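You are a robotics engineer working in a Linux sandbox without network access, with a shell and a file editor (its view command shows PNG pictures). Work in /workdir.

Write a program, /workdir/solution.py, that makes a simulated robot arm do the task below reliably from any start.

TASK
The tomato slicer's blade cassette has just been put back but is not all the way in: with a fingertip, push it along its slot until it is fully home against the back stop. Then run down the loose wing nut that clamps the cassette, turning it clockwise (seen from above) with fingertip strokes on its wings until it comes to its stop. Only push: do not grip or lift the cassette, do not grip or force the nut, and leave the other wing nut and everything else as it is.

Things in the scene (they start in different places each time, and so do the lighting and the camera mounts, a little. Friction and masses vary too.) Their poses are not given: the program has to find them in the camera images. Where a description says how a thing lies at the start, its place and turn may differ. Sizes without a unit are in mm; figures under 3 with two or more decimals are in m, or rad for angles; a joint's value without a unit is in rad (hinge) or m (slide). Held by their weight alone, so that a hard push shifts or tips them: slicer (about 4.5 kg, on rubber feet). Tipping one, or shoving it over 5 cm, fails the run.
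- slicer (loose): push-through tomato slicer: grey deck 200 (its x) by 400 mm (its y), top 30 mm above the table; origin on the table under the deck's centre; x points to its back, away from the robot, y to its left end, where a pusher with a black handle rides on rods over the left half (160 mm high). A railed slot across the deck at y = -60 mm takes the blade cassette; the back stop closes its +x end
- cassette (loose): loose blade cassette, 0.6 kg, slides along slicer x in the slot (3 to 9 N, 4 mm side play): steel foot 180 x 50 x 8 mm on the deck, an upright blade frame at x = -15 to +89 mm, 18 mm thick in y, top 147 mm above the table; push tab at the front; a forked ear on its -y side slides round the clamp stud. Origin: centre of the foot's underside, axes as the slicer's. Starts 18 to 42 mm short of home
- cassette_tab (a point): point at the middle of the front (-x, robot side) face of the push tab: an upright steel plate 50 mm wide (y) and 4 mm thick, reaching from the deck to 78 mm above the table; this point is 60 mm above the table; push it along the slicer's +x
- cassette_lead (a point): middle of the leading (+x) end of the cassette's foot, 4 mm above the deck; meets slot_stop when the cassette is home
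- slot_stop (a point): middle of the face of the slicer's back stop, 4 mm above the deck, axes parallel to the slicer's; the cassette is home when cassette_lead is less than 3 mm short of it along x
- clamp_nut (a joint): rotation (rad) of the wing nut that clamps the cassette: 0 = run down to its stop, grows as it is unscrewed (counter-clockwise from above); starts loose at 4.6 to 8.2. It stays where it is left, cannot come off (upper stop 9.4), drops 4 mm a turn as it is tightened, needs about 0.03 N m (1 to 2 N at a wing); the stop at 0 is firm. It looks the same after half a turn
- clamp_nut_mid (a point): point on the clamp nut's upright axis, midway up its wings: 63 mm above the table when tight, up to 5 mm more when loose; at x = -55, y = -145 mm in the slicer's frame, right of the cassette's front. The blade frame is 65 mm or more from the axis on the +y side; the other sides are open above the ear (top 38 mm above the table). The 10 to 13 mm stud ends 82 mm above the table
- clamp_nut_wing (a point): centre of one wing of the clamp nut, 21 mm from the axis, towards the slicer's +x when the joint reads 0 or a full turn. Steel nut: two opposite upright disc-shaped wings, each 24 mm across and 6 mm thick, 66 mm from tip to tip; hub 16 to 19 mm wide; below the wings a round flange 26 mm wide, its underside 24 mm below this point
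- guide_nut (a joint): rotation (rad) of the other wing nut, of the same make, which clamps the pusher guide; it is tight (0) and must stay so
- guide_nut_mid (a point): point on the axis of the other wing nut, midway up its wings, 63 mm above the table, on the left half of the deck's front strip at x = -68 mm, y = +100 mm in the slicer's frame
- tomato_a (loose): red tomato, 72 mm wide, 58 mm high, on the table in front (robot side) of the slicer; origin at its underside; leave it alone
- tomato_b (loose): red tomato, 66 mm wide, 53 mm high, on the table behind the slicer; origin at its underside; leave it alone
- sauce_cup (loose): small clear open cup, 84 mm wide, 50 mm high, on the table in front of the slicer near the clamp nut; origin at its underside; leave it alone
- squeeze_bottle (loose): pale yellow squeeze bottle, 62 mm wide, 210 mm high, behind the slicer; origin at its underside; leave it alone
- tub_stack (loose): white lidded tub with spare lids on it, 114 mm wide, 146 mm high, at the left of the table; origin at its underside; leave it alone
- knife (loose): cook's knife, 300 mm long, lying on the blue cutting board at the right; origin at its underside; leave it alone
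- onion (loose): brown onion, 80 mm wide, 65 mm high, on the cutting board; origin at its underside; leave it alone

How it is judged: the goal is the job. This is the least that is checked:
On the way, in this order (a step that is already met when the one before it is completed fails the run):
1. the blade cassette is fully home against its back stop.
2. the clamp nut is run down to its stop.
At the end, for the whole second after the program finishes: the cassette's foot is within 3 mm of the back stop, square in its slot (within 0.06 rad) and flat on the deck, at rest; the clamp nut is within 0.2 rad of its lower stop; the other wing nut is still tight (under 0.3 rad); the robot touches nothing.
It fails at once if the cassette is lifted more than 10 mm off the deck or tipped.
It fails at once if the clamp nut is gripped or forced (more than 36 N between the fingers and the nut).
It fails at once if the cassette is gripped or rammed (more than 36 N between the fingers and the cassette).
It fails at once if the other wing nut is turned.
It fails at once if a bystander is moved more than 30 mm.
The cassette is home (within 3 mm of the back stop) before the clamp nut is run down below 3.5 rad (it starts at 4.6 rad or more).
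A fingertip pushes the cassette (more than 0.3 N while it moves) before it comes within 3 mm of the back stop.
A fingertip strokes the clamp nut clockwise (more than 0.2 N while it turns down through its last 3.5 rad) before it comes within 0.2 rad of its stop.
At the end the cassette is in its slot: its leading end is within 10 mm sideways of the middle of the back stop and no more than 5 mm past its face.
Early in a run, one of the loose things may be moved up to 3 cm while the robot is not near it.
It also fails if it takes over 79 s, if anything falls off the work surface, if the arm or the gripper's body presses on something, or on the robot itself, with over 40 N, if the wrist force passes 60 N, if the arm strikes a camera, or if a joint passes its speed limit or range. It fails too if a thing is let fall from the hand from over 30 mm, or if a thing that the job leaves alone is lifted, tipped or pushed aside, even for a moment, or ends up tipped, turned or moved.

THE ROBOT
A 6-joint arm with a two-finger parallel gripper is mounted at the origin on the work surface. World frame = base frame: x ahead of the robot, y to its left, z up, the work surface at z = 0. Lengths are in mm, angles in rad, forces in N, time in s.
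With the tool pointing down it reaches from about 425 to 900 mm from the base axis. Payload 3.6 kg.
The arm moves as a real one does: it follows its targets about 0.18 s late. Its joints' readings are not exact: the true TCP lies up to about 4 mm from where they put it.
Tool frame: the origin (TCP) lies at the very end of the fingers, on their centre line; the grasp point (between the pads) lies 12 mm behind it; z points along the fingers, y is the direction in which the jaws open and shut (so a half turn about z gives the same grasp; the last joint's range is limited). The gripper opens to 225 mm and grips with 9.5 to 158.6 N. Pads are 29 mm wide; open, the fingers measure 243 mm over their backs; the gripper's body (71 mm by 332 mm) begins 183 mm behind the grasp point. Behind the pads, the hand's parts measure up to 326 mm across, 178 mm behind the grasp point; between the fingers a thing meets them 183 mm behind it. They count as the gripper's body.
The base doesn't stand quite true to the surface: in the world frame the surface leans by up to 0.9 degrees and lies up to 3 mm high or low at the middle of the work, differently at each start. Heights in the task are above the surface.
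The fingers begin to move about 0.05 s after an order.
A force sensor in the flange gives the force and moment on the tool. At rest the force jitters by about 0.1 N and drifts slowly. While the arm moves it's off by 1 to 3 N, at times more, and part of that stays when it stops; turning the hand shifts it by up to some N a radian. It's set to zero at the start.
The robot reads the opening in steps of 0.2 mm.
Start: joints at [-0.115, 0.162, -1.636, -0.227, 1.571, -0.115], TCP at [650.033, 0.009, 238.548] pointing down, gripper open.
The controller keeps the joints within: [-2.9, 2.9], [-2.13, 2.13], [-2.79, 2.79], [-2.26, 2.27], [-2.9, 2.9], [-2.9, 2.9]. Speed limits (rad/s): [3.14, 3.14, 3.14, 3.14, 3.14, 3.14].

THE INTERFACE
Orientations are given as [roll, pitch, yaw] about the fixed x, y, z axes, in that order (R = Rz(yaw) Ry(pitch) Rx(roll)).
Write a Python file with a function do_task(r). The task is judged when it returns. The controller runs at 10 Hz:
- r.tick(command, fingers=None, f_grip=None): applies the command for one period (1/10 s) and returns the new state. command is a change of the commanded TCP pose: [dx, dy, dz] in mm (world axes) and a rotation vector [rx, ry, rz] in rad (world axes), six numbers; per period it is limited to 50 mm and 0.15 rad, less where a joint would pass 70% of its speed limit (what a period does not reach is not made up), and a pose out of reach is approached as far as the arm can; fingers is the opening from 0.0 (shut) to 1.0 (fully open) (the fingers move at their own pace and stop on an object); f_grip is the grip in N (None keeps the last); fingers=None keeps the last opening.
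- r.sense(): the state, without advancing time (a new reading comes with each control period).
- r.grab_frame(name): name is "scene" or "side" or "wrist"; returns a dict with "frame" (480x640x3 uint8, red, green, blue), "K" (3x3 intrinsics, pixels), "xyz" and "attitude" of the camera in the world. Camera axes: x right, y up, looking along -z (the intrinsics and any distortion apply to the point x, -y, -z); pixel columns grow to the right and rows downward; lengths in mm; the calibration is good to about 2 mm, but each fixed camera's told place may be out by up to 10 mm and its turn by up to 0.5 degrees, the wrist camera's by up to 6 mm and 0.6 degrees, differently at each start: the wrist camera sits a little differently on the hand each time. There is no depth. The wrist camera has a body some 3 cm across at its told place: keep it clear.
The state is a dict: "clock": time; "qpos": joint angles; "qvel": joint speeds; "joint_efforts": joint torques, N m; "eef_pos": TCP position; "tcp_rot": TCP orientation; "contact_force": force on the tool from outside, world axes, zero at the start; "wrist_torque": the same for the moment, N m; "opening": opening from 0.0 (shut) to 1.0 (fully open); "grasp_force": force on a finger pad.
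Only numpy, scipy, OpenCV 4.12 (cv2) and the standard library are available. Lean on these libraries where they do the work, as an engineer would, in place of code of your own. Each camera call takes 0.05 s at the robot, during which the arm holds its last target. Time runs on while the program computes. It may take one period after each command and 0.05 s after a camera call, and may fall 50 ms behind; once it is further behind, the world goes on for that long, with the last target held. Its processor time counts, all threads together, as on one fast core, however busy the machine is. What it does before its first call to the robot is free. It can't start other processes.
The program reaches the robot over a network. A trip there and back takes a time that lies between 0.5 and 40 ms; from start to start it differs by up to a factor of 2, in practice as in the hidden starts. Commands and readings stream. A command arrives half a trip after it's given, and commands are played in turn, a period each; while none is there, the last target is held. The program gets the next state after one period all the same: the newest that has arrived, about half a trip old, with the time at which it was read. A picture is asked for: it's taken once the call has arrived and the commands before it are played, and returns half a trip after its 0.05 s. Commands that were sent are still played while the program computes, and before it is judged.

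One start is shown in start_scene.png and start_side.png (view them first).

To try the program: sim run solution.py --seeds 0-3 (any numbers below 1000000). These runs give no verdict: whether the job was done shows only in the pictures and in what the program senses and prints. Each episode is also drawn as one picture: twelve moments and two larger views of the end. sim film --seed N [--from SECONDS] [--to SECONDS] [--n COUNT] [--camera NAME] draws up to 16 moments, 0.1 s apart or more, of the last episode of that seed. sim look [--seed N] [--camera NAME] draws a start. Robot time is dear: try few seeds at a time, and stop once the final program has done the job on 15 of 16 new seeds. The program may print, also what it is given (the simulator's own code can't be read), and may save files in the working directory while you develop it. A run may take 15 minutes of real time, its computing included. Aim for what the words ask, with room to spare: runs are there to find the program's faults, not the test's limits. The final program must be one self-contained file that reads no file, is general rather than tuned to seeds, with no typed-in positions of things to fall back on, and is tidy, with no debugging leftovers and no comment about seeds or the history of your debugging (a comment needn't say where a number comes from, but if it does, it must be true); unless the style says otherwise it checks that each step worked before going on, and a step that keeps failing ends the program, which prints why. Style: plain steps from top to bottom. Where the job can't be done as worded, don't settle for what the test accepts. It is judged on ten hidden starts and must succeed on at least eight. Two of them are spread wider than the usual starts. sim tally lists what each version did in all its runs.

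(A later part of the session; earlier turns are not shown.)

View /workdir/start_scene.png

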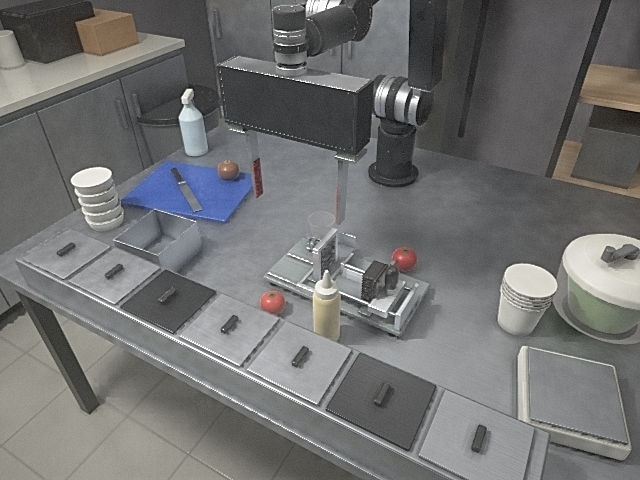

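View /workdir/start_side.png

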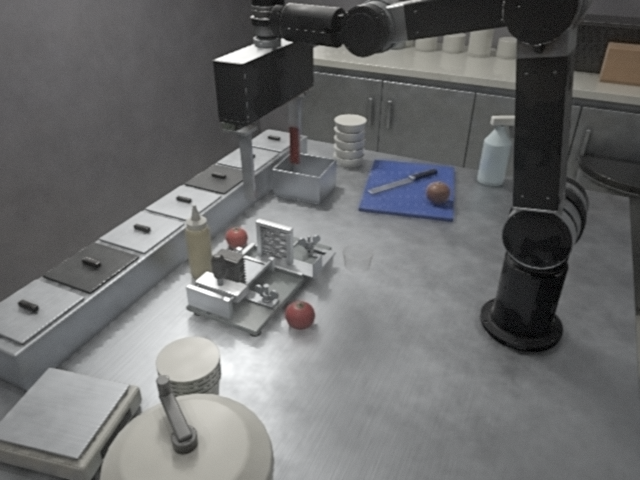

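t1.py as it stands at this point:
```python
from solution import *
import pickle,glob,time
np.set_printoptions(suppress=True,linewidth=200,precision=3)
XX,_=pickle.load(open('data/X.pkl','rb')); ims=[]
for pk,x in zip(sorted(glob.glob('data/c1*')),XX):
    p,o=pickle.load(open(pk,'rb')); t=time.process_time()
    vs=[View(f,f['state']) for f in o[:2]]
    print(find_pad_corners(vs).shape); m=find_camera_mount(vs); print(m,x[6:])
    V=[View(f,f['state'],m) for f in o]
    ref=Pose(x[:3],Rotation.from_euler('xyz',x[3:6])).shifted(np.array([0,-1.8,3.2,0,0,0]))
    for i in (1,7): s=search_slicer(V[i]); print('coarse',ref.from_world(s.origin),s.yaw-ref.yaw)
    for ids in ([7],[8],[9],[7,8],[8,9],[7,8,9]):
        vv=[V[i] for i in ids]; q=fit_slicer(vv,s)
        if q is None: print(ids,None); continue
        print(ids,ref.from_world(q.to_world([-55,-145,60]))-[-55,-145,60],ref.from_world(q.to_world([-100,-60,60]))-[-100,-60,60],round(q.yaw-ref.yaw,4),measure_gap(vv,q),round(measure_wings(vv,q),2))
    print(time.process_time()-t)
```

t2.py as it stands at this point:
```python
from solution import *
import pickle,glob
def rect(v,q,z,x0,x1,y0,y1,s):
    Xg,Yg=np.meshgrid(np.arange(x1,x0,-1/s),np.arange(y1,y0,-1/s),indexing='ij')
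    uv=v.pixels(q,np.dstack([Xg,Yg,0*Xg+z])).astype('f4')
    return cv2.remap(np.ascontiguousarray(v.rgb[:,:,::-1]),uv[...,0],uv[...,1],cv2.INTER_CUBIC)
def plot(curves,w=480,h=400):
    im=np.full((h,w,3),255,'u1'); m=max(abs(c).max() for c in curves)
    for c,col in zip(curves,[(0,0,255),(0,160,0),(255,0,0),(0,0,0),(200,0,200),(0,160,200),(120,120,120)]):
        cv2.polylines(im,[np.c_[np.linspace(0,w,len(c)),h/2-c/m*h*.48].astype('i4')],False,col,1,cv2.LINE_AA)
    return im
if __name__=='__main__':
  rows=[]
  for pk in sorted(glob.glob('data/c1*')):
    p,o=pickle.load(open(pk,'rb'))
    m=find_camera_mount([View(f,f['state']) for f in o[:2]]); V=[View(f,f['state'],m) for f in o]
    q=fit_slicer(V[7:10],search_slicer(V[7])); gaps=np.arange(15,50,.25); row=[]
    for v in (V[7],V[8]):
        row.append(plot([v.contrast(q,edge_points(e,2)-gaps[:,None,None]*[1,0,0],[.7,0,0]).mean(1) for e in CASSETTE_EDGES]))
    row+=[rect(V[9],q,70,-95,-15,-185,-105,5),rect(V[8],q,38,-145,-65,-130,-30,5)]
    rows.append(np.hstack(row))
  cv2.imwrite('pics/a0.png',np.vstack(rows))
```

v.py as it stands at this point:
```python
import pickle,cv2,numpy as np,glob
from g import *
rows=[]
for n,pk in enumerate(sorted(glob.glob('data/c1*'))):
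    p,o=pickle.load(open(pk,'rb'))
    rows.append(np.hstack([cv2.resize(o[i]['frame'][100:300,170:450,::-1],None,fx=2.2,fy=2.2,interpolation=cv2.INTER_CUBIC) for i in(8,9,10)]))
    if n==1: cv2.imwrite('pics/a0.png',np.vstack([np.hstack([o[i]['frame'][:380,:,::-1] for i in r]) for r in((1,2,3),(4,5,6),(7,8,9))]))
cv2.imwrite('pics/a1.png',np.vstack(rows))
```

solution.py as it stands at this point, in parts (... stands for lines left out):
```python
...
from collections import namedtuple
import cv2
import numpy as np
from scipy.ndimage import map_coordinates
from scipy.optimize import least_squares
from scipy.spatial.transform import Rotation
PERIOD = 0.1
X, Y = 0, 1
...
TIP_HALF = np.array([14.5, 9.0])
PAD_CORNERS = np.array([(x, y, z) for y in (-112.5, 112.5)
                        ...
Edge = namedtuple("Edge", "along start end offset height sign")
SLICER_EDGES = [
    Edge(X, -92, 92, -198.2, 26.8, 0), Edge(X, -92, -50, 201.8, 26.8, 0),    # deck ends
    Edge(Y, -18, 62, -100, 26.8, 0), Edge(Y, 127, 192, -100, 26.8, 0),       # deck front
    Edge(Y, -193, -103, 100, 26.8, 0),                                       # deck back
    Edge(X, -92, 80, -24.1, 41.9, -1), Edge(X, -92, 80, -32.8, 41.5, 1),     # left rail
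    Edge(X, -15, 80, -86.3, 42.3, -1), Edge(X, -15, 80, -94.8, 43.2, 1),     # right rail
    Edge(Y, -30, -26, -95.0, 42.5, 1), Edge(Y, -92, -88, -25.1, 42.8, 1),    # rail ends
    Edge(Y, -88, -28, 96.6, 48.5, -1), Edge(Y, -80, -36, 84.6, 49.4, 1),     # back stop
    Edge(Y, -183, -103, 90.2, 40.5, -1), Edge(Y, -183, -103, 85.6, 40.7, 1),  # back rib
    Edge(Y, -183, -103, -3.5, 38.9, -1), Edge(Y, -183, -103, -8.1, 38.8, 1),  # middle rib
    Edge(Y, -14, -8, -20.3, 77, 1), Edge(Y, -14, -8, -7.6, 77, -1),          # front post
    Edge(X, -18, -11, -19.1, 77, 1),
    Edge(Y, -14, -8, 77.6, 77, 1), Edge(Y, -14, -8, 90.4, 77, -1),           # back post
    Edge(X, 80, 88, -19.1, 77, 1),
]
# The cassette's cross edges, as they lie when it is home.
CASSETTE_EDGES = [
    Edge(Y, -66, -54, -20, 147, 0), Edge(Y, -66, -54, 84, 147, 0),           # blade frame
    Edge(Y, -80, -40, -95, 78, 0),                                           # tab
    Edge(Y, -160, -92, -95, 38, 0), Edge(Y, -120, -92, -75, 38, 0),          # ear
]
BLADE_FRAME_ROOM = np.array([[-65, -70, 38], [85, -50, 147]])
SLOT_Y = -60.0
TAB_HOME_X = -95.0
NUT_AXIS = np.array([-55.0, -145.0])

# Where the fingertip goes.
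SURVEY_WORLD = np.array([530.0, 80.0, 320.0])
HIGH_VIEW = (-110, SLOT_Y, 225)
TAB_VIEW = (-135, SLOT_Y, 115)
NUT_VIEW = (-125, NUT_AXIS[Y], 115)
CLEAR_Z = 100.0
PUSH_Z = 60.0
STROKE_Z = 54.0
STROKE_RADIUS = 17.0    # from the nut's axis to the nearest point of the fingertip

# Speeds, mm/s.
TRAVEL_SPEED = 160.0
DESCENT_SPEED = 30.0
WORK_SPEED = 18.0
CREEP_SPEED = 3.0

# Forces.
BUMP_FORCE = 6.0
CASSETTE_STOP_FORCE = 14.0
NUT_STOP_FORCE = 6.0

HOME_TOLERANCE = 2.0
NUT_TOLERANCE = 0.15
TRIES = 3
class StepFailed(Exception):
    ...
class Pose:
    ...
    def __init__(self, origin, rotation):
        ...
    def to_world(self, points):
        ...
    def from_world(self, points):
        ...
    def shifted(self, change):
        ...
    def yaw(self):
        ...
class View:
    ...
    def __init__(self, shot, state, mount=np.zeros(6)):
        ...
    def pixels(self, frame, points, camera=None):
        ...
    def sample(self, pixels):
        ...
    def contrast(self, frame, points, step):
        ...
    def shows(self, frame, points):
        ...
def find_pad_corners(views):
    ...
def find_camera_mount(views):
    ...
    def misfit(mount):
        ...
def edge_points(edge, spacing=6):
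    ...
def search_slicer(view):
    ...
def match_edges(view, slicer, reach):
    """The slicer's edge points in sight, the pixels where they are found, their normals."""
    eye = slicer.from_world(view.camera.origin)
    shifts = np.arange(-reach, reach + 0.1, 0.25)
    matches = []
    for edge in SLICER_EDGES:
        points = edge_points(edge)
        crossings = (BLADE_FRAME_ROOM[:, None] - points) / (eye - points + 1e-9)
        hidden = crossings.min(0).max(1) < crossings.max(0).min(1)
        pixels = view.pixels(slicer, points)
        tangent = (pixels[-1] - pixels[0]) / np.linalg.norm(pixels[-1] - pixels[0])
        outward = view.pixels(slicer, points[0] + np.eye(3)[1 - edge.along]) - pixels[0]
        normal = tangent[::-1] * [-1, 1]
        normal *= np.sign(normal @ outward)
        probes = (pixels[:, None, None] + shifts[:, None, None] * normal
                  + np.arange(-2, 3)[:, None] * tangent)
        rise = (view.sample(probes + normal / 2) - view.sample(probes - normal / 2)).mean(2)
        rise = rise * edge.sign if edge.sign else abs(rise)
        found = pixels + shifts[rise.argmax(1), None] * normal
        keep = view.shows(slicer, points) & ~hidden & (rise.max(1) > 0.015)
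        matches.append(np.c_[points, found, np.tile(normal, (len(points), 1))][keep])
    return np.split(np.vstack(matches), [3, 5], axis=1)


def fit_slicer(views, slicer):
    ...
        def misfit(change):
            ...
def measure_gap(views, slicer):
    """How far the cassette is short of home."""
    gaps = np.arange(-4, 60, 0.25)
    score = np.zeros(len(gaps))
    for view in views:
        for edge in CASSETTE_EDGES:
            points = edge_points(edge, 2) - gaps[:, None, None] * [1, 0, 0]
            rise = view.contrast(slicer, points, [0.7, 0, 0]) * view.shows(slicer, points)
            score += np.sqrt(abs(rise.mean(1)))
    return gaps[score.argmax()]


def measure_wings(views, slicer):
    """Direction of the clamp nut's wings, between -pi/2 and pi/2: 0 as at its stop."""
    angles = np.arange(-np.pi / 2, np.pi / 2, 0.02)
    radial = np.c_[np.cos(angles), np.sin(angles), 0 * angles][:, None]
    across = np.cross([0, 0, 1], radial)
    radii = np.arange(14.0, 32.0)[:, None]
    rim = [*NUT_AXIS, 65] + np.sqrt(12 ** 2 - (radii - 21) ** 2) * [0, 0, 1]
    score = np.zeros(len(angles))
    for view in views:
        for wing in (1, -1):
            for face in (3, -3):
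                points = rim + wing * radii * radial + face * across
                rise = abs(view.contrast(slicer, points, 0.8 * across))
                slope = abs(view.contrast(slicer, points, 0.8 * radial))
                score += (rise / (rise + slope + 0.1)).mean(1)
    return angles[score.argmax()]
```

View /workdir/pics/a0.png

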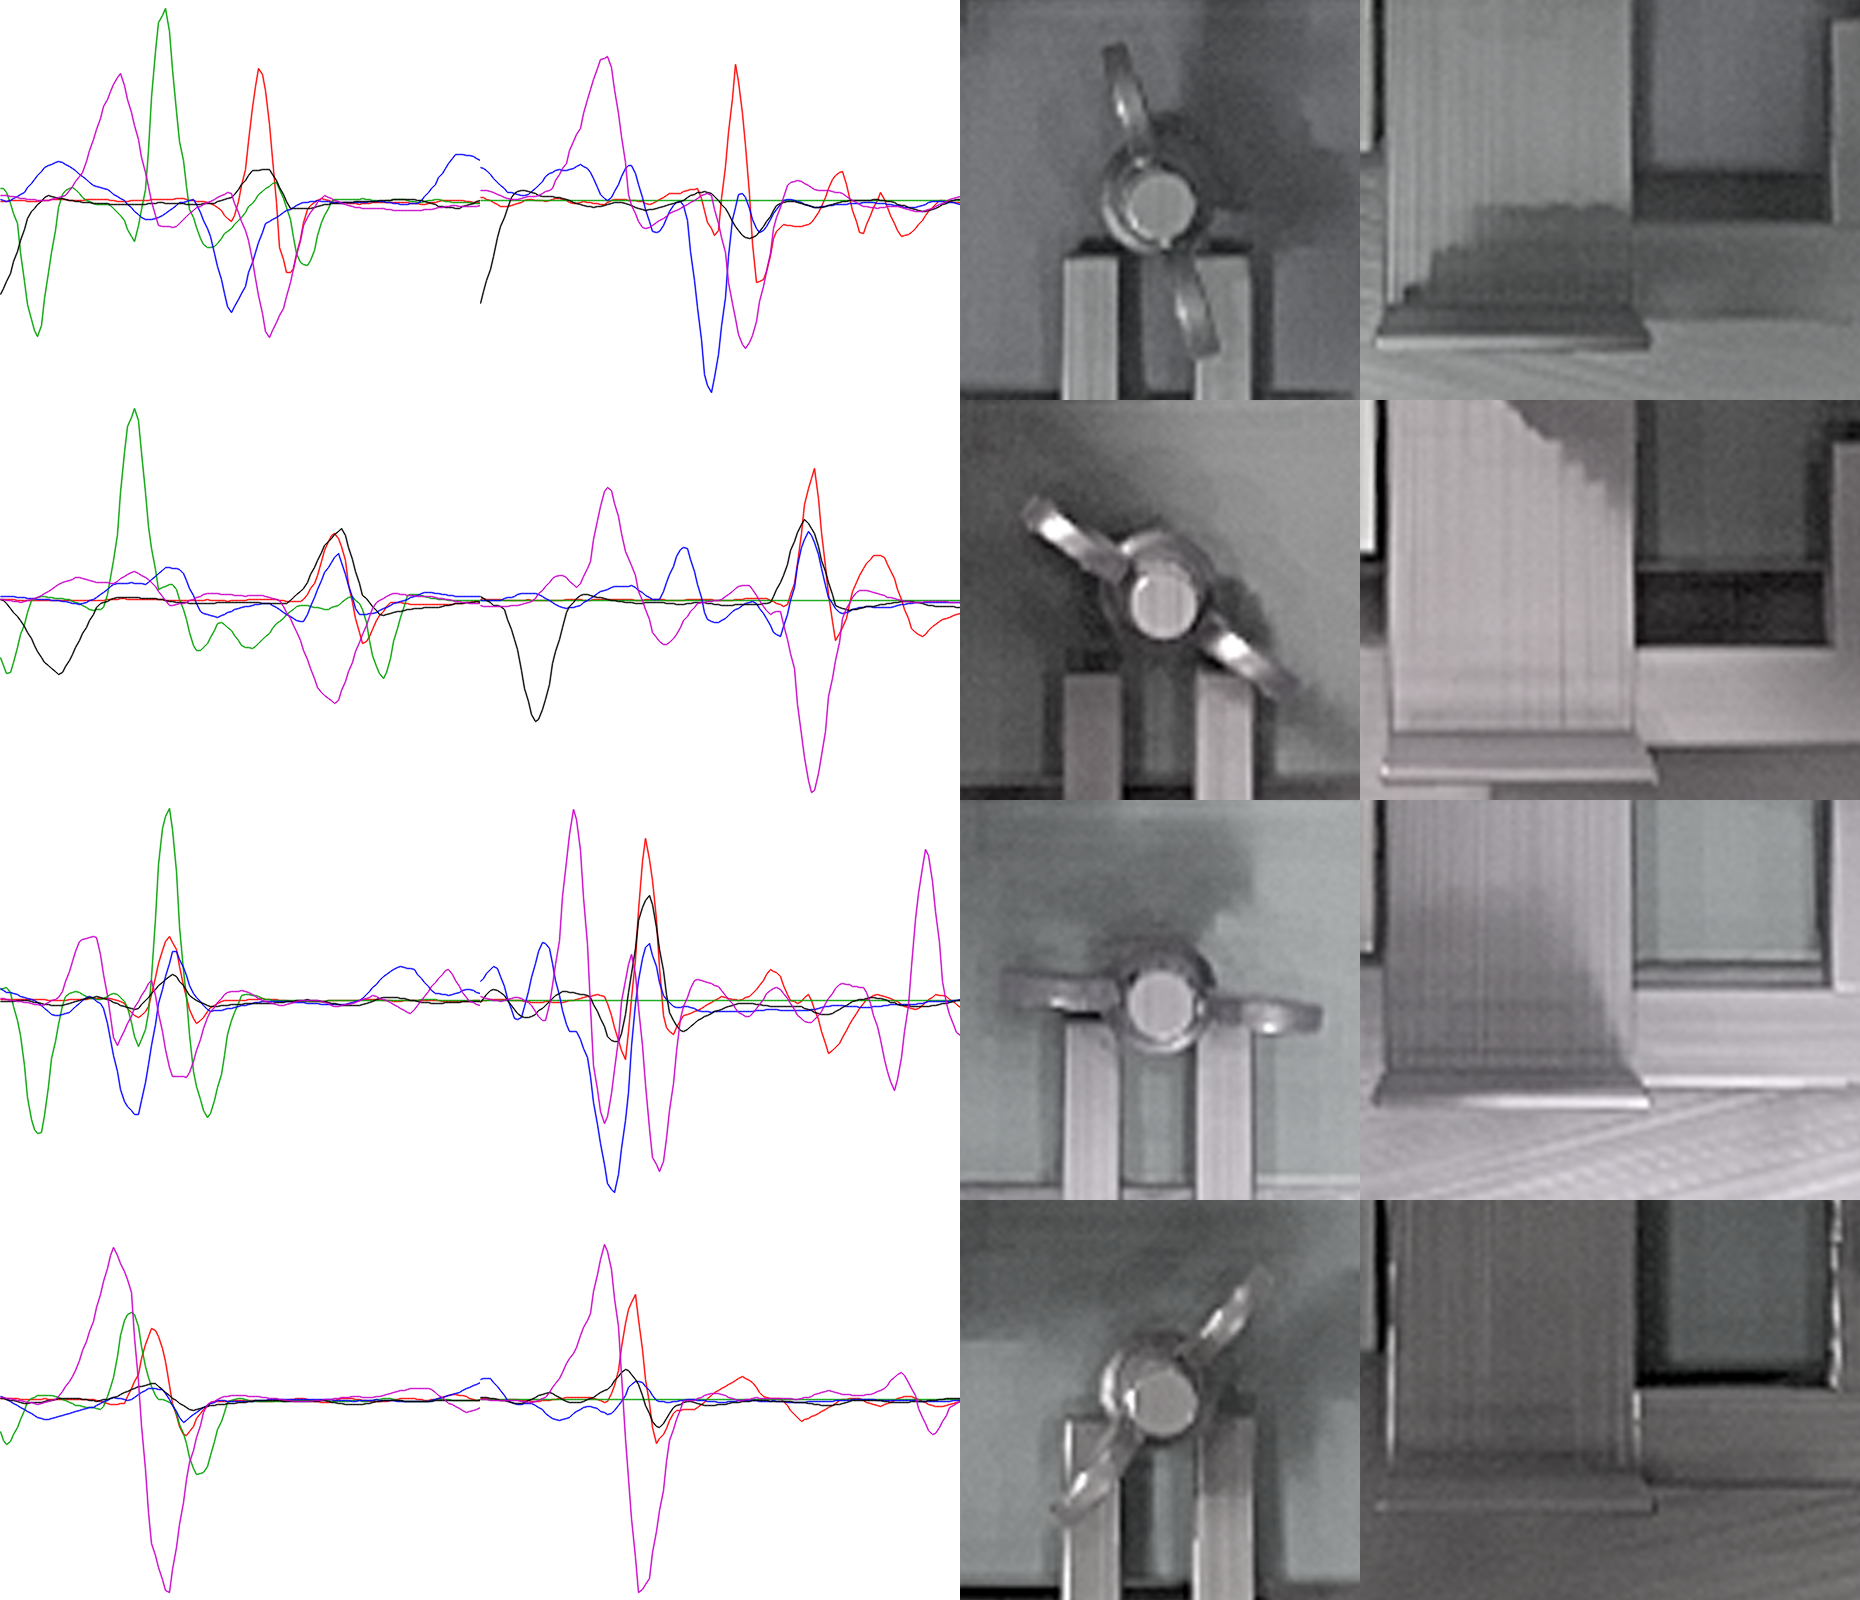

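```bash
cd /workdir; python3 - <<'E'
s=open('solution.py').read()
a=s.index("CASSETTE_EDGES = ["); b=s.index("BLADE_FRAME_ROOM")
s=s[:a]+'''CASSETTE_EDGES = [
    Edge(Y, -66, -54, -20, 147, 1),                                          # blade frame
    Edge(Y, -80, -40, -95, 78, 1),                                           # tab
    Edge(Y, -160, -92, -95, 38, 1), Edge(Y, -120, -92, -75.5, 38, -1),       # ear
]
'''+s[b:]
s=s.replace("score += np.sqrt(abs(rise.mean(1)))","score += np.sqrt(np.maximum(edge.sign * rise.mean(1), 0))")
s=s.replace("score += (rise / (rise + slope + 0.1)).mean(1)","score += np.log((rise / (rise + slope + 0.1)).mean(1) + 1e-3)")
s+='''

# ---------------------------------------------------------------- moving

class Arm:
    """The robot, with the tool kept pointing down."""

    def __init__(self, robot):
        self.robot = robot
        self.mount = np.zeros(6)
        self.rest_force = np.zeros(3)
        self.fingers = 1.0

    @property
    def tip(self):
        return np.array(self.robot.sense()["eef_pos"])

    @property
    def force(self):
        """Force on the tool since it last came to rest in free air, world axes."""
        return self.robot.sense()["contact_force"] - self.rest_force

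    def step(self, shift=(0, 0, 0), turn=(0, 0, 0)):
        return self.robot.tick([*shift, *turn], fingers=self.fingers, f_grip=20)

    def settle(self, periods=5):
        forces = [self.step()["contact_force"] for _ in range(periods)]
        self.rest_force = np.mean(forces[-2:], axis=0)

    def look(self):
        return View(self.robot.grab_frame("wrist"), self.robot.sense(), self.mount)

    def travel(self, target, yaw):
        """Go through free air to a world place and come to rest there."""
        now = Rotation.from_euler("xyz", self.robot.sense()["tcp_rot"])
        turn = (Rotation.from_euler("xyz", [np.pi, 0, yaw]) * now.inv()).as_rotvec()
        shift = target - self.tip
        seconds = max(np.linalg.norm(shift) / TRAVEL_SPEED, np.linalg.norm(turn) / 0.6, 0.5)
        progress = (1 - np.cos(np.linspace(0, np.pi, round(seconds / PERIOD) + 1))) / 2
        for share in np.diff(progress):
            self.step(share * shift, share * turn)
        self.settle()
        if np.linalg.norm(target - self.tip) > 5:
            raise StepFailed(f"the arm did not reach {np.round(target)}")

    def feel_along(self, path, limit):
        """Follow a path of world places, one a period, until the force passes the limit.

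        Returns where the tip then was, after easing it back along the path,
        or None if it came to the path's end.
        """
        for index in range(1, len(path)):
            self.step(path[index] - path[index - 1])
            if np.linalg.norm(self.force) > np.broadcast_to(limit, len(path))[index]:
                stopped_at = self.tip
                way_back = path[index::-1]
                gone = np.cumsum(np.linalg.norm(np.diff(way_back, axis=0), axis=1))
                self.step(way_back[min(np.searchsorted(gone, EASE_BACK) + 1, index)] - path[index])
                return stopped_at
        return None

    def lower(self, target):
        """Go straight down to a world place. False if the fingertip met something."""
        path = pace([self.tip, target], DESCENT_SPEED)
        path = np.vstack([path, [target] * 2])
        met = self.feel_along(path, BUMP_FORCE)
        self.settle(3)
        return met is None


def pace(points, speeds):
    """Places along a polyline, one a period, given the speed on each of its pieces."""
    points = np.asarray(points, float)
    times = np.r_[0, np.cumsum(np.linalg.norm(np.diff(points, axis=0), axis=1) / speeds)]
    ticks = np.arange(0, times[-1] + PERIOD, PERIOD)
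    return np.column_stack([np.interp(ticks, times, axis) for axis in points.T])


# ---------------------------------------------------------------- the steps

def survey(arm):
    """Calibrate the wrist camera on the open fingers and find the slicer roughly."""
    views = [arm.look()]
    arm.travel(SURVEY_WORLD, 0)
    views.append(arm.look())
    arm.mount = find_camera_mount(views)
    arm.fingers = 0.0
    return search_slicer(arm.look())


def locate_slicer(arm, slicer):
    """Find the slicer exactly, from above it and then from close by.

    Returns its pose and the close views.
    """
    for _ in range(TRIES):
        arm.travel(slicer.to_world(HIGH_VIEW), slicer.yaw)
        for _ in range(30):
            if arm.step()["opening"] < 0.01:
                break
        else:
            raise StepFailed("the fingers did not shut")
        view = arm.look()
        slicer = search_slicer(view)
        fitted = fit_slicer([view], slicer)
        if fitted is None:
            continue
        views = []
        for place in (NUT_VIEW, TAB_VIEW):
            arm.travel(fitted.to_world(place), fitted.yaw)
            views.append(arm.look())
        fitted = fit_slicer(views, fitted)
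        if fitted is not None:
            return fitted, views
    raise StepFailed("the slicer was not found in the wrist pictures")


def inspect(arm, slicer):
    """Look down on the clamp nut. Returns the slicer's pose afresh and the view."""
    arm.travel(slicer.to_world(NUT_VIEW), slicer.yaw)
    views = [arm.look()]
    fitted = fit_slicer(views, slicer)
    if fitted is None:
        raise StepFailed("the slicer is no longer where it was")
    return fitted, views


def rise(arm, slicer):
    arm.settle(3)
    x, y, _ = slicer.from_world(arm.tip)
    arm.travel(slicer.to_world([x, y, CLEAR_Z]), slicer.yaw)


def push_cassette(arm, slicer, gap):
    """Push the tab until the cassette stops. True if it met something firm."""
    home = TAB_HOME_X - TIP_HALF[X]
    start = home - gap - 9
    arm.travel(slicer.to_world([start, SLOT_Y, CLEAR_Z]), slicer.yaw)
    stopped_at = None
    if arm.lower(slicer.to_world([start, SLOT_Y, PUSH_Z])):
        stations = [(x, SLOT_Y, PUSH_Z) for x in (start, home - 4, home + 5)]
        path = pace(slicer.to_world(stations), [WORK_SPEED, CREEP_SPEED])
        stopped_at = arm.feel_along(path, CASSETTE_STOP_FORCE)
        if stopped_at is None:
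            arm.step(path[-1] - path[-2])
    rise(arm, slicer)
    if stopped_at is not None: print("stop", slicer.from_world(stopped_at)[X] - home)
    return stopped_at is not None


def orbit(bearings):
    """Places of the fingertip's centre that keep it STROKE_RADIUS from the nut's axis.

    The hand does not turn, so they lie on a rectangle with rounded corners.
    """
    outward = np.c_[np.cos(bearings), np.sin(bearings)]
    centres = NUT_AXIS + STROKE_RADIUS * outward + TIP_HALF * np.sign(outward)
    return np.c_[centres, np.full(len(centres), STROKE_Z)]


def stroke_nut(arm, slicer, wings):
    """Set the fingertip between the wings and sweep it clockwise until the nut stops.

    The nut can only stop with its wings along x, so the tip creeps at each half
    turn, where it would meet them there. True if it stopped at such a place.
    """
    lap = pace(orbit(np.linspace(np.pi, -np.pi, 121) - 0.01), 5.0)[:-1]
    bearing = np.arctan2(lap[:, Y] - NUT_AXIS[Y], lap[:, X] - NUT_AXIS[X])
    first = np.cos(bearing - wings + np.pi / 2).argmax()
    places = np.tile(np.roll(lap, -first, axis=0), (2, 1))

    arm.travel(slicer.to_world([*places[0, :2], CLEAR_Z]), slicer.yaw)
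    stopped_at = None
    if arm.lower(slicer.to_world(places[0])):
        speeds = np.where(abs(short_of_stop(places[1:])) < 4, CREEP_SPEED, WORK_SPEED)
        stopped_at = arm.feel_along(pace(slicer.to_world(places), speeds), NUT_STOP_FORCE)
    rise(arm, slicer)
    if stopped_at is not None: print("stop", short_of_stop(slicer.from_world(stopped_at)))
    return stopped_at is not None and abs(short_of_stop(slicer.from_world(stopped_at))) < 5


def short_of_stop(places):
    """How far the fingertip's leading face is short of a wing that lies along x."""
    x, y = np.moveaxis(places[..., :2] - NUT_AXIS, -1, 0)
    return np.sign(x) * y - TIP_HALF[Y] - WING_THICKNESS / 2


def do_task(r):
    arm = Arm(r)
    try:
        slicer = survey(arm)
        slicer, views = locate_slicer(arm, slicer)
        gap, wings = measure_gap(views, slicer), measure_wings(views, slicer)
        print(f"cassette {gap:.1f} mm short of home, wings at {wings:.2f} rad")

        for _ in range(TRIES):
            firm = push_cassette(arm, slicer, gap)
            slicer, views = inspect(arm, slicer)
            gap = measure_gap(views, slicer)
            print(f"pushed: firm stop {firm}, {gap:.1f} mm short of home")
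            if firm and gap < HOME_TOLERANCE:
                break
        else:
            raise StepFailed("the cassette did not go home")

        for _ in range(TRIES):
            firm = stroke_nut(arm, slicer, wings)
            slicer, views = inspect(arm, slicer)
            wings = measure_wings(views, slicer)
            print(f"stroked: firm stop {firm}, wings at {wings:.2f} rad")
            if firm and abs(wings) < NUT_TOLERANCE:
                break
        else:
            raise StepFailed("the clamp nut did not come to its stop")

        print(f"done: cassette {measure_gap(views, slicer):.1f} mm short of home, nut run down")
    except StepFailed as failure:
        print(f"giving up: {failure}")
'''
s=s.replace("NUT_AXIS = np.array([-55.0, -145.0])\n","NUT_AXIS = np.array([-55.0, -145.0])\nWING_THICKNESS = 6.0\n")
s=s.replace("\n# Speeds","EASE_BACK = 4.0\n\n# Speeds")
s=s.replace("""        if stopped_at is None:
            arm.step(path[-1] - path[-2])
""","")
s=s.replace("CREEP_SPEED = 3.0","CREEP_SPEED = 2.5")
open('solution.py','w').write(s)
E
cat > mk.sh <<'E'
cat solution.py > dev.py; cat >> dev.py <<'F'

_do=do_task
import pickle
class _R:
    def __init__(s,r): s.r=r; s.log=[]; s.frames=[]
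    def sense(s): return s.r.sense()
    def tick(s,c,**k):
        st=s.r.tick(c,**k); s.log.append((c,st)); return st
    def grab_frame(s,n):
        f=dict(s.r.grab_frame(n)); f['state']=s.r.sense(); s.frames.append(f); return f
_fit=fit_slicer; _P=[]
def fit_slicer(v,s):
    q=_fit(v,s); _P.append(None if q is None else (q.origin,q.rotation.as_euler('xyz'))); print('fit',_P[-1] and np.r_[_P[-1]].round(3).tolist()); return q
def do_task(r):
    w=_R(r)
    try: _do(w)
    finally: pickle.dump((w.log,w.frames,_P),open('data/d_%d_%d.pkl'%tuple(next(p for p in _P if p)[0][:2]),'wb'))
F
E
OMP_NUM_THREADS=1 python3 t1.py | grep '^\[[789]' | awk '{print $1,$2,$(NF-1),$NF}' | paste - - - - - -; sh mk.sh; sim run dev.py --seeds 3
```

```text
[7] [-0.631 33.5 0.29	[8] [-0.14 33.25 0.29	[9] [-0.259 34.25 0.31	[7, 8] 33.75 0.29	[8, 9] 34.0 0.29	[7, 8, 34.0 0.29
[7] [-1.212 38.75 0.95	[8] [-1.193 38.5 0.97	[9] [-0.592 39.0 0.97	[7, 8] 38.75 0.97	[8, 9] 38.75 0.97	[7, 8, 38.75 0.97
[7] [-0.382 27.75 1.47	[8] [-0.808 27.25 1.47	[9] [-0.295 27.25 1.49	[7, 8] 27.5 1.47	[8, 9] 27.0 1.47	[7, 8, 27.25 1.47
[7] [-1.264 26.0 -0.69	[8] [-1.22 25.75 -0.69	[9] [-0.657 26.0 -0.69	[7, 8] 26.25 -0.69	[8, 9] 26.0 -0.69	[7, 8, 26.0 -0.69
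seed 3: ran (46.13 s, 1.24 s of it while the program computed)
  peaks (forces smoothed over 0.04 s; joint_speed as a share of its limit): {'wrist_N': 20.6, 'joint_speed': 0.24}
  printed:
    fit [553.926, 93.564, -4.061, -0.004, 0.001, 0.051]
    fit [554.756, 93.2, -3.317, -0.004, 0.003, 0.051]
    cassette 38.8 mm short of home, wings at 0.97 rad
    stop 0.7847878992597117
    fit [555.038, 93.528, -4.202, -0.001, 0.003, 0.052]
    pushed: firm stop True, 0.5 mm short of home
    stop 1.7076691806724114
    fit [554.79, 93.382, -4.505, -0.006, -0.0, 0.052]
    stroked: firm stop True, wings at 0.01 rad
    done: cassette 0.2 mm short of home, nut run down
seed 3 drawn, picture: /workdir/pics/film_7_3.png
1 run
```

```bash
cd /workdir; python3 -c "import matplotlib" ; cat > pl.py <<'E'
import pickle,sys,numpy as np,cv2,glob,os
from solution import *
from t2 import rect
rows=[]
for pk in sorted(glob.glob('data/d_*'),key=os.path.getmtime)[-int(sys.argv[1]):]:
    log,fr,P=pickle.load(open(pk,'rb')); q=Pose(P[1][0],Rotation.from_euler('xyz',P[1][1]))
    t=np.array([s['clock'] for c,s in log]); p=q.from_world([s['eef_pos'] for c,s in log]); F=np.array([s['contact_force'] for c,s in log])@q.rotation.as_matrix()
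    im=np.full((240,1300,3),255,'u1')
    for v in range(-20,15,5): cv2.line(im,(0,90-v*7),(1300,90-v*7),(210,210,210))
    for v in range(0,65,5): cv2.putText(im,str(v),(v*20,235),0,.4,0)
    for k,col in enumerate([(0,0,255),(0,160,0),(255,0,0)]): cv2.polylines(im,[np.c_[t*20,90-F[:,k]*7].astype('i4')],False,col)
    cv2.putText(im,pk,(5,15),0,.5,0)
    m=find_camera_mount([View(f,f['state']) for f in fr[:2]])
    rows.append(np.hstack([im,rect(View(fr[4],fr[4]['state'],m),q,70,-95,-15,-185,-105,3),rect(View(fr[-1],fr[-1]['state'],m),q,70,-95,-15,-185,-105,3),rect(View(fr[-1],fr[-1]['state'],m),q,40,35,115,-105,-55,3)]))
    if len(sys.argv)>2:
        n=np.linalg.norm(F,axis=1); 
        for i in range(len(t)):
            if n[max(0,i-3):i+4].max()>float(sys.argv[2]): print(round(t[i],1),p[i].round(2),F[i].round(1))
cv2.imwrite('pics/a0.png',np.vstack(rows))
E
python3 pl.py 1 5.5
```

View /workdir/pics/a0.png

View /workdir/pics/film_7_3.png

```text
14.2 [-109.49  -60.06   60.02] [-2.5  0.3  2.3]
14.3 [-109.25  -60.06   60.02] [-2.6  0.2  2.1]
14.4 [-108.99  -60.07   60.02] [-2.7  0.2  2.3]
14.5 [-108.83  -60.07   59.98] [-6.8 -0.2  6.2]
14.6 [-108.72  -60.1    59.94] [-12.   -0.4  11.1]
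14.7 [-108.68  -60.08   59.9 ] [-15.1  -0.4  14.4]
14.8 [-108.67  -60.11   59.91] [-15.   -0.6  14.2]
14.9 [-108.66  -60.09   59.98] [-13.8  -0.9   8.3]
15.0 [-108.63  -60.1    60.09] [-13.   -0.8   1.3]
15.1 [-108.55  -60.33   60.35] [-13.   -1.6  -1.2]
15.2 [-108.89  -60.44   61.98] [ 0.4 -0.8  0.1]
15.3 [-111.58  -60.03   66.25] [-1.2  0.1 -2.3]
15.4 [-111.46  -60.09   75.67] [-0.   0.  -0.2]
41.9 [ -84.88 -159.21   52.27] [ 1.2 -1.7 -0.3]
42.0 [ -84.94 -159.     52.28] [ 1.6 -2.3 -0.6]
42.1 [ -84.96 -158.85   52.32] [ 2.3 -4.  -1.5]
42.2 [ -84.99 -158.7    52.35] [ 3.2 -5.4 -2.9]
42.3 [ -84.97 -158.63   52.38] [ 3.1 -6.  -3.7]
42.4 [ -84.98 -158.64   52.38] [ 3.4 -6.  -3.4]
42.5 [ -85.05 -158.97   52.36] [ 1.4 -2.2 -0.9]
42.6 [ -85.19 -159.61   52.35] [-0.2 -0.  -0.4]
42.7 [ -84.76 -160.64   52.6 ] [-1.3  0.2 -0.4]
Traceback (most recent call last):
  File "<string>", line 1, in <module>
    import matplotlib
ModuleNotFoundError: No module named 'matplotlib'
```

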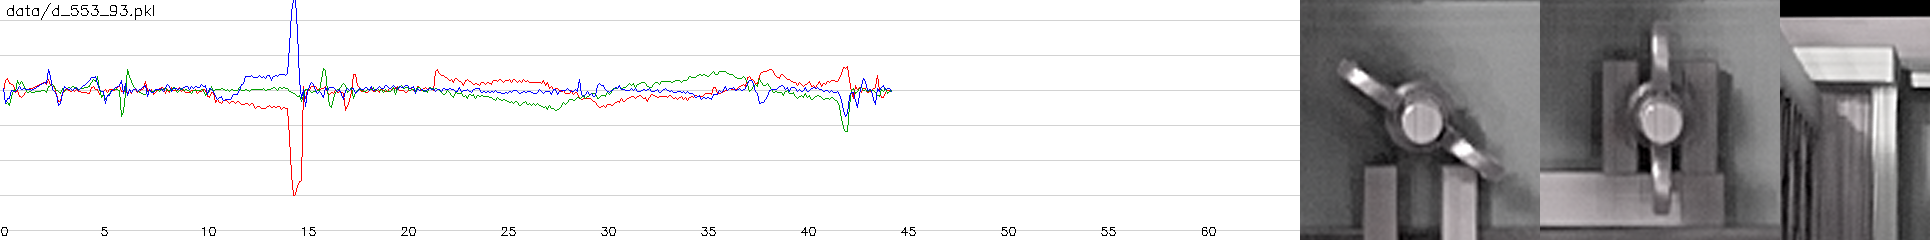

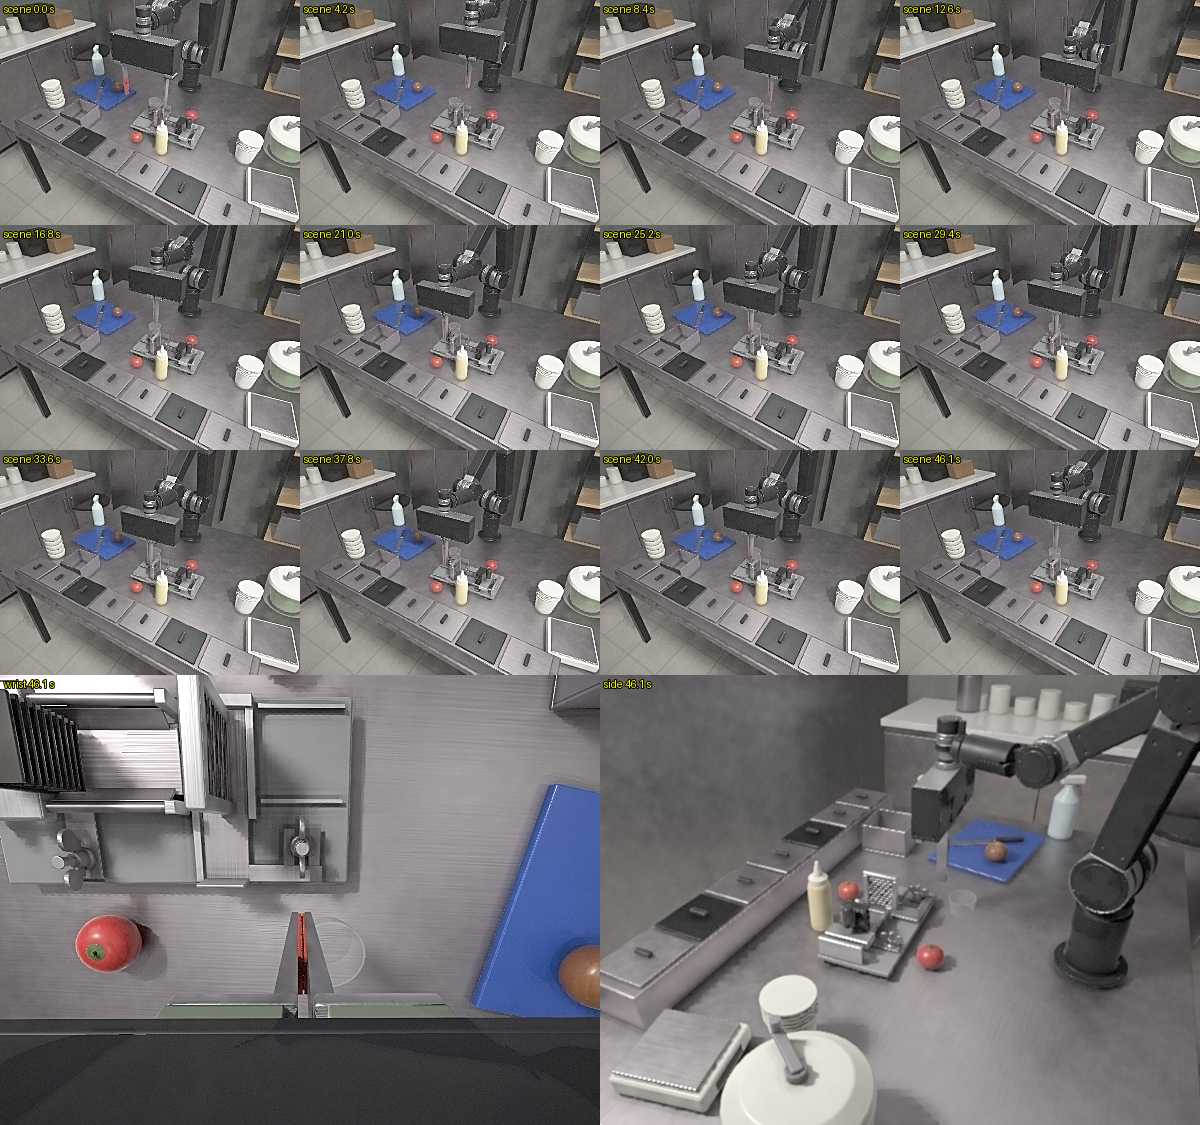

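```bash
cd /workdir; cat > lg.py <<'E'
import pickle,sys,numpy as np
from solution import *
np.set_printoptions(suppress=True)
log,fr,P=pickle.load(open(sys.argv[1],'rb')); q=Pose(P[1][0],Rotation.from_euler('xyz',P[1][1]))
c=q.from_world(np.cumsum([a[:3] for a,s in log],0)+[650.033,.009,238.548])
for i,(a,s) in enumerate(log):
    if float(sys.argv[2])<s['clock']<float(sys.argv[3]) and i%int(sys.argv[4])==0: print(round(s['clock'],2),c[i].round(2),q.from_world(s['eef_pos']).round(2),(s['contact_force']@q.rotation.as_matrix()).round(1),np.round(s['tcp_rot'][1],4))
E
python3 lg.py data/d_553_93.pkl 8 16 1; python3 lg.py data/d_553_93.pkl 18 43 5
```

```text
8.06 [-157.41  -59.86   99.95] [-157.45  -59.8    99.92] [0.3 0.  0.2] 0.0005
8.16 [-157.4   -59.88   96.95] [-157.38  -59.87   99.9 ] [ 0.2  0.1 -0.2] 0.0001
8.26 [-157.38  -59.89   93.95] [-156.73  -60.01   99.85] [-0.5  0.4  0.3] -0.0033
8.36 [-157.37  -59.91   90.95] [-156.17  -60.11   98.41] [ 0.1 -0.1  0.9] -0.0057
8.46 [-157.35  -59.92   87.95] [-156.52  -60.03   95.02] [-0.3 -0.   0.5] -0.0041
8.56 [-157.34  -59.94   84.95] [-156.87  -59.95   91.39] [ 0.4  0.  -0.2] -0.0024
8.66 [-157.32  -59.95   81.95] [-157.07  -59.89   87.92] [-0.1  0.3  0.3] -0.0012
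8.76 [-157.31  -59.97   78.95] [-157.2   -59.87   84.6 ] [-0.1  0.3  0.2] -0.0004
8.86 [-157.29  -59.98   75.95] [-157.25  -59.95   81.45] [-0.1 -0.3  0. ] 0.0
8.96 [-157.28  -60.     72.95] [-157.25  -60.08   78.38] [ 0.3 -0.1  0.2] 0.0002
9.06 [-157.26  -60.01   69.95] [-157.25  -60.08   75.35] [-0.2  0.3  0.1] 0.0003
9.16 [-157.25  -60.03   66.95] [-157.23  -60.1    72.35] [ 0.  -0.1  0.3] 0.0003
9.26 [-157.23  -60.04   63.95] [-157.23  -60.07   69.33] [-0.3  0.   0.5] 0.0003
9.36 [-157.22  -60.06   60.95] [-157.22  -60.07   66.33] [-0.4 -0.1  0.5] 0.0003
9.46 [-157.21  -60.06   60.03] [-157.23  -60.06   63.41] [-0.4 -0.2  0.1] 0.0004
9.56 [-157.21  -60.06   60.03] [-157.29  -60.03   61.38] [-0.  -0.6  0.5] 0.0005
9.66 [-157.21  -60.06   60.03] [-157.28  -60.03   60.48] [-0.  -0.   0.2] 0.0005
9.76 [-157.21  -60.06   60.03] [-157.2   -60.03   60.21] [ 0.1 -0.   0.5] 0.0003
9.86 [-157.21  -60.06   60.03] [-157.16  -60.03   60.14] [-0.4 -0.   0.3] 0.0001
9.96 [-157.21  -60.06   60.03] [-157.18  -60.03   60.08] [-0.2 -0.1  0.3] 0.0002
10.06 [-155.41  -60.06   60.03] [-157.18  -60.03   60.  ] [-0.3  0.1  0.7] 0.0003
10.16 [-153.61  -60.06   60.03] [-157.42  -59.99   59.21] [ 0.1 -0.   0.4] 0.002
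10.26 [-151.81  -60.06   60.03] [-157.85  -59.9    57.83] [-0.1 -0.7  0.6] 0.0049
10.36 [-150.01  -60.06   60.03] [-157.49  -59.96   56.87] [-1.  -0.4 -0.7] 0.0071
10.46 [-148.21  -60.06   60.03] [-154.28  -60.53   57.92] [-1.1 -0.2  0.2] 0.0047
10.56 [-146.41  -60.06   60.03] [-151.28  -61.06   58.81] [-0.3  0.4  0.1] 0.0028
10.66 [-144.61  -60.06   60.03] [-148.78  -61.05   59.34] [-0.4 -0.2 -0.2] 0.0017
10.76 [-142.81  -60.06   60.03] [-146.87  -60.71   59.43] [-1.8  0.  -0.8] 0.0017
10.86 [-141.01  -60.06   60.03] [-144.91  -60.4    59.54] [-1.3  0.1 -1.3] 0.0015
10.96 [-139.21  -60.06   60.03] [-142.87  -60.22   59.71] [-1.8  0.1 -1. ] 0.0011
11.06 [-137.41  -60.06   60.03] [-140.9   -60.12   59.85] [-1.9  0.2 -0.9] 0.0008
11.16 [-135.61  -60.06   60.03] [-139.    -60.06   59.92] [-1.5  0.  -1.5] 0.0006
11.26 [-133.81  -60.06   60.03] [-137.13  -60.07   59.98] [-1.6 -0.1 -1.4] 0.0004
11.36 [-132.01  -60.06   60.03] [-135.3   -60.04   60.  ] [-1.7  0.1 -1.3] 0.0004
11.46 [-130.21  -60.06   60.03] [-133.46  -60.06   60.03] [-1.9 -0.2 -1.4] 0.0003
11.56 [-128.41  -60.06   60.03] [-131.63  -60.05   60.05] [-1.7  0.  -1.3] 0.0003
11.66 [-126.61  -60.06   60.03] [-129.82  -60.08   60.06] [-1.7 -0.  -0.6] 0.0002
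11.76 [-124.81  -60.06   60.03] [-127.98  -60.07   60.1 ] [-1.9 -0.  -0.7] 0.0001
11.86 [-123.01  -60.06   60.03] [-126.17  -60.09   60.1 ] [-1.7 -0.1 -0.6] 0.0001
11.96 [-121.21  -60.06   60.03] [-124.36  -60.08   60.11] [-1.7  0.4 -0.1] 0.0001
12.06 [-119.41  -60.06   60.03] [-122.54  -60.1    60.13] [-2.1 -0.   0.8] 0.0001
12.16 [-117.61  -60.06   60.03] [-120.73  -60.1    60.14] [-2.1 -0.1  0.9] 0.0
12.26 [-115.81  -60.06   60.03] [-118.92  -60.09   60.14] [-1.9  0.   1.9] 0.0
12.36 [-114.01  -60.06   60.03] [-117.13  -60.1    60.14] [-2.  -0.   1.9] 0.0
12.46 [-113.29  -60.06   60.03] [-115.38  -60.09   60.14] [-2.2 -0.2  1.9] 0.0
12.56 [-113.04  -60.06   60.03] [-114.13  -60.09   60.11] [-2.   0.1  2. ] 0.0001
12.66 [-112.79  -60.06   60.03] [-113.46  -60.09   60.06] [-2.1  0.1  1.7] 0.0002
12.76 [-112.54  -60.06   60.03] [-113.04  -60.08   60.07] [-2.6  0.1  1.8] 0.0002
12.86 [-112.29  -60.06   60.03] [-112.77  -60.07   60.03] [-2.4  0.   1.8] 0.0003
12.96 [-112.04  -60.06   60.03] [-112.49  -60.08   60.05] [-2.4  0.1  2.1] 0.0003
13.06 [-111.79  -60.06   60.03] [-112.23  -60.07   60.04] [-2.6  0.   1.7] 0.0003
13.16 [-111.54  -60.06   60.03] [-111.99  -60.08   60.03] [-2.6  0.2  1.9] 0.0003
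13.26 [-111.29  -60.06   60.03] [-111.73  -60.07   60.03] [-2.7 -0.1  1.6] 0.0003
13.36 [-111.04  -60.06   60.03] [-111.49  -60.08   60.03] [-2.4  0.1  2.1] 0.0003
13.46 [-110.79  -60.06   60.03] [-111.24  -60.05   60.03] [-2.2  0.1  2. ] 0.0003
13.56 [-110.54  -60.06   60.03] [-110.98  -60.06   60.03] [-2.5  0.2  1.4] 0.0003
13.66 [-110.29  -60.06   60.03] [-110.75  -60.07   60.02] [-2.3  0.3  2. ] 0.0003
13.76 [-110.04  -60.06   60.03] [-110.51  -60.06   60.01] [-2.5  0.2  2.1] 0.0003
13.86 [-109.79  -60.06   60.03] [-110.23  -60.08   60.04] [-2.3 -0.1  1.9] 0.0003
13.96 [-109.54  -60.06   60.03] [-110.    -60.08   60.02] [-2.4  0.3  2.1] 0.0003
14.06 [-109.29  -60.06   60.03] [-109.74  -60.06   60.03] [-2.8  0.2  2.3] 0.0003
14.16 [-109.04  -60.06   60.03] [-109.49  -60.06   60.02] [-2.5  0.3  2.3] 0.0003
14.26 [-108.79  -60.06   60.03] [-109.25  -60.06   60.02] [-2.6  0.2  2.1] 0.0003
14.36 [-108.54  -60.06   60.03] [-108.99  -60.07   60.02] [-2.7  0.2  2.3] 0.0003
14.46 [-108.29  -60.06   60.03] [-108.83  -60.07   59.98] [-6.8 -0.2  6.2] 0.0004
14.56 [-108.04  -60.06   60.03] [-108.72  -60.1    59.94] [-12.   -0.4  11.1] 0.0006
14.66 [-112.29  -60.06   60.03] [-108.68  -60.08   59.9 ] [-15.1  -0.4  14.4] 0.0007
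14.76 [-112.29  -60.06   60.03] [-108.67  -60.11   59.91] [-15.   -0.6  14.2] 0.0007
14.86 [-112.29  -60.06   60.03] [-108.66  -60.09   59.98] [-13.8  -0.9   8.3] 0.0005
14.96 [-112.29  -60.06   60.03] [-108.63  -60.1    60.09] [-13.   -0.8   1.3] 0.0003
15.06 [-112.29  -60.06   63.84] [-108.55  -60.33   60.35] [-13.   -1.6  -1.2] -0.0002
15.16 [-112.29  -60.06   73.82] [-108.89  -60.44   61.98] [ 0.4 -0.8  0.1] -0.0018
15.26 [-112.29  -60.06   86.15] [-111.58  -60.03   66.25] [-1.2  0.1 -2.3] 0.0019
15.36 [-112.29  -60.06   96.13] [-111.46  -60.09   75.67] [-0.   0.  -0.2] 0.0013
15.46 [-112.29  -60.06   99.94] [-111.03  -60.2    85.86] [-0.1 -0.1  0.4] 0.0003
15.56 [-112.29  -60.06   99.94] [-110.94  -60.24   93.25] [ 0.5 -0.3  1. ] -0.0003
15.66 [-112.29  -60.06   99.94] [-111.59  -60.17   96.9 ] [ 0.5 -0.2  0.7] 0.0004
15.76 [-112.29  -60.06   99.94] [-112.03  -60.11   98.48] [ 0.4 -0.2 -0.1] 0.0007
15.86 [-112.29  -60.06   99.94] [-112.21  -60.09   99.22] [ 0.  -0.1 -0.4] 0.0005
15.96 [-112.29  -60.06   99.94] [-112.29  -60.09   99.58] [ 0.1 -0.3 -0.3] 0.0004
18.07 [ -26.23 -164.31   98.61] [ -27.06 -164.51   99.23] [-0.2 -0.1  0.1] -0.0005
18.57 [ -26.15 -164.26   86.62] [ -22.31 -165.08   95.14] [0.2 0.1 0.5] -0.0066
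19.07 [ -26.05 -164.2    71.62] [ -25.81 -164.23   77.19] [0.2 0.1 0.2] -0.0005
19.57 [ -25.95 -164.14   56.62] [ -25.94 -164.18   62.04] [ 0.1 -0.1  0.3] -0.0002
20.07 [ -25.92 -164.12   52.22] [ -25.94 -164.15   52.41] [-0.1  0.7  0.4] -0.0001
20.57 [ -29.75 -167.9    52.21] [ -27.62 -163.69   50.98] [0.2 0.1 0.3] 0.0021
21.07 [ -38.08 -171.     52.2 ] [ -35.13 -170.     51.56] [-0.1  0.1  0.1] 0.001
21.57 [ -47.08 -171.08   52.2 ] [ -43.84 -171.1    52.22] [0.  0.3 0.1] -0.0001
22.07 [ -56.08 -171.1    52.21] [ -52.72 -171.13   52.31] [ 2.1 -0.3 -0.2] -0.0004
22.57 [ -65.08 -171.11   52.21] [ -61.87 -171.11   52.2 ] [ 1.5 -0.7  0. ] -0.0001
23.07 [ -73.99 -170.25   52.21] [ -70.88 -170.88   52.18] [ 1.1 -0.4 -0.3] -0.0
23.57 [ -81.4  -165.34   52.23] [ -79.14 -168.21   52.23] [ 1.  -0.8 -0.3] -0.0001
24.07 [ -84.19 -160.96   52.25] [ -83.96 -162.24   52.25] [ 1.1 -0.8 -0.3] -0.0
24.57 [ -84.65 -159.8    52.25] [ -84.54 -160.33   52.25] [ 0.7 -1.1 -0.2] 0.0
25.07 [ -85.03 -158.61   52.26] [ -84.91 -159.19   52.28] [ 1.4 -1.5 -0.5] -0.0001
25.57 [ -85.31 -157.39   52.26] [ -85.25 -157.95   52.27] [ 1.  -1.7 -0.4] -0.0
26.07 [ -85.51 -156.16   52.26] [ -85.5  -156.74   52.25] [ 1.  -2.  -0.3] 0.0
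26.57 [ -85.61 -154.91   52.27] [ -85.64 -155.49   52.26] [ 1.1 -2.2 -0.4] 0.0
27.07 [ -85.62 -153.66   52.27] [ -85.7  -154.25   52.26] [ 0.9 -2.3 -0.2] 0.0001
27.57 [ -85.64 -147.06   52.3 ] [ -85.76 -150.31   52.23] [ 0.6 -2.7 -0.6] 0.0002
28.07 [ -85.66 -138.06   52.33] [ -85.68 -141.43   52.31] [-0.1 -2.3 -0.1] -0.0001
28.57 [ -84.21 -129.27   52.36] [ -85.27 -132.44   52.31] [-0.  -1.4 -0.2] 0.0001
29.07 [ -78.62 -122.35   52.38] [ -82.91 -123.78   52.28] [-1.3 -1.1 -0.6] -0.0001
29.57 [ -70.3  -119.2    52.39] [ -72.72 -119.93   52.87] [-1.4 -0.5 -0.4] -0.0023
30.07 [ -61.3  -119.12   52.39] [ -64.19 -119.04   52.6 ] [-2.4 -0.8  0.6] -0.001
30.57 [ -52.3  -119.1    52.39] [ -55.49 -118.89   52.39] [-2.3 -0.3 -0. ] -0.0003
31.07 [ -43.3  -119.09   52.38] [ -46.45 -118.89   52.42] [-1.2  0.2  0.1] -0.0003
31.57 [ -34.39 -119.92   52.38] [ -37.44 -119.1    52.43] [-0.9  0.6  0.3] -0.0004
32.08 [ -26.95 -124.8    52.36] [ -29.19 -121.06   52.37] [-0.9  1.1 -0.1] -0.0002
32.58 [ -23.97 -129.54   52.34] [ -24.35 -128.49   52.34] [-0.6  0.4 -0.2] -0.0001
33.08 [ -23.54 -130.71   52.34] [ -23.71 -130.33   52.34] [-1.   1.3 -0.2] -0.0001
33.58 [ -23.18 -131.91   52.33] [ -23.31 -131.52   52.33] [-0.9  1.  -0.1] -0.0001
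34.08 [ -22.92 -133.13   52.33] [ -23.03 -132.73   52.33] [-1.   1.1 -0.4] -0.0001
34.58 [ -22.75 -134.37   52.33] [ -22.86 -133.92   52.29] [-1.   1.7 -0.6] -0.0
35.08 [ -22.68 -135.62   52.32] [ -22.7  -135.18   52.31] [-1.   2.1 -1.3] -0.0001
35.58 [ -22.67 -137.15   52.32] [ -22.59 -136.47   52.37] [-0.6  2.3 -1.3] -0.0003
36.08 [ -22.65 -146.15   52.29] [ -22.58 -142.96   52.36] [-0.4  2.7 -0.3] -0.0003
36.58 [ -22.68 -155.14   52.25] [ -22.61 -151.95   52.3 ] [0.1 2.2 0.2] -0.0002
37.08 [ -25.54 -163.57   52.23] [ -23.64 -160.87   52.26] [ 0.6  1.7 -0.1] -0.0002
37.58 [ -32.26 -169.39   52.21] [ -29.61 -167.73   51.24] [1.5 0.1 1.3] 0.0028
38.08 [ -41.01 -171.07   52.2 ] [ -37.99 -170.78   52.02] [ 2.5  1.  -1.8] 0.0006
38.58 [ -50.01 -171.08   52.2 ] [ -46.63 -171.19   52.35] [2.9 0.1 0. ] -0.0004
39.08 [ -59.01 -171.1    52.21] [ -55.82 -171.15   52.18] [ 2.2 -0.4  0.6] 0.0
39.58 [ -68.01 -171.12   52.21] [ -64.83 -171.17   52.19] [ 1.2 -0.6  0.3] 0.0
40.08 [ -76.67 -169.09   52.22] [ -73.7 -170.3   52.2] [ 0.7 -0.8 -0.3] -0.0
40.58 [ -83.14 -162.98   52.24] [ -81.47 -167.23   52.24] [ 0.5 -1.4  0.2] -0.0001
41.08 [ -84.35 -160.59   52.25] [ -84.2  -161.24   52.24] [ 0.5 -1.1  0.1] -0.0
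41.58 [ -84.78 -159.42   52.25] [ -84.65 -159.89   52.26] [ 1.3 -1.  -0. ] -0.0001
42.08 [ -85.13 -158.22   52.26] [ -84.96 -158.85   52.32] [ 2.3 -4.  -1.5] -0.0002
42.58 [ -83.14 -162.98   52.24] [ -85.19 -159.61   52.35] [-0.2 -0.  -0.4] -0.0004
```

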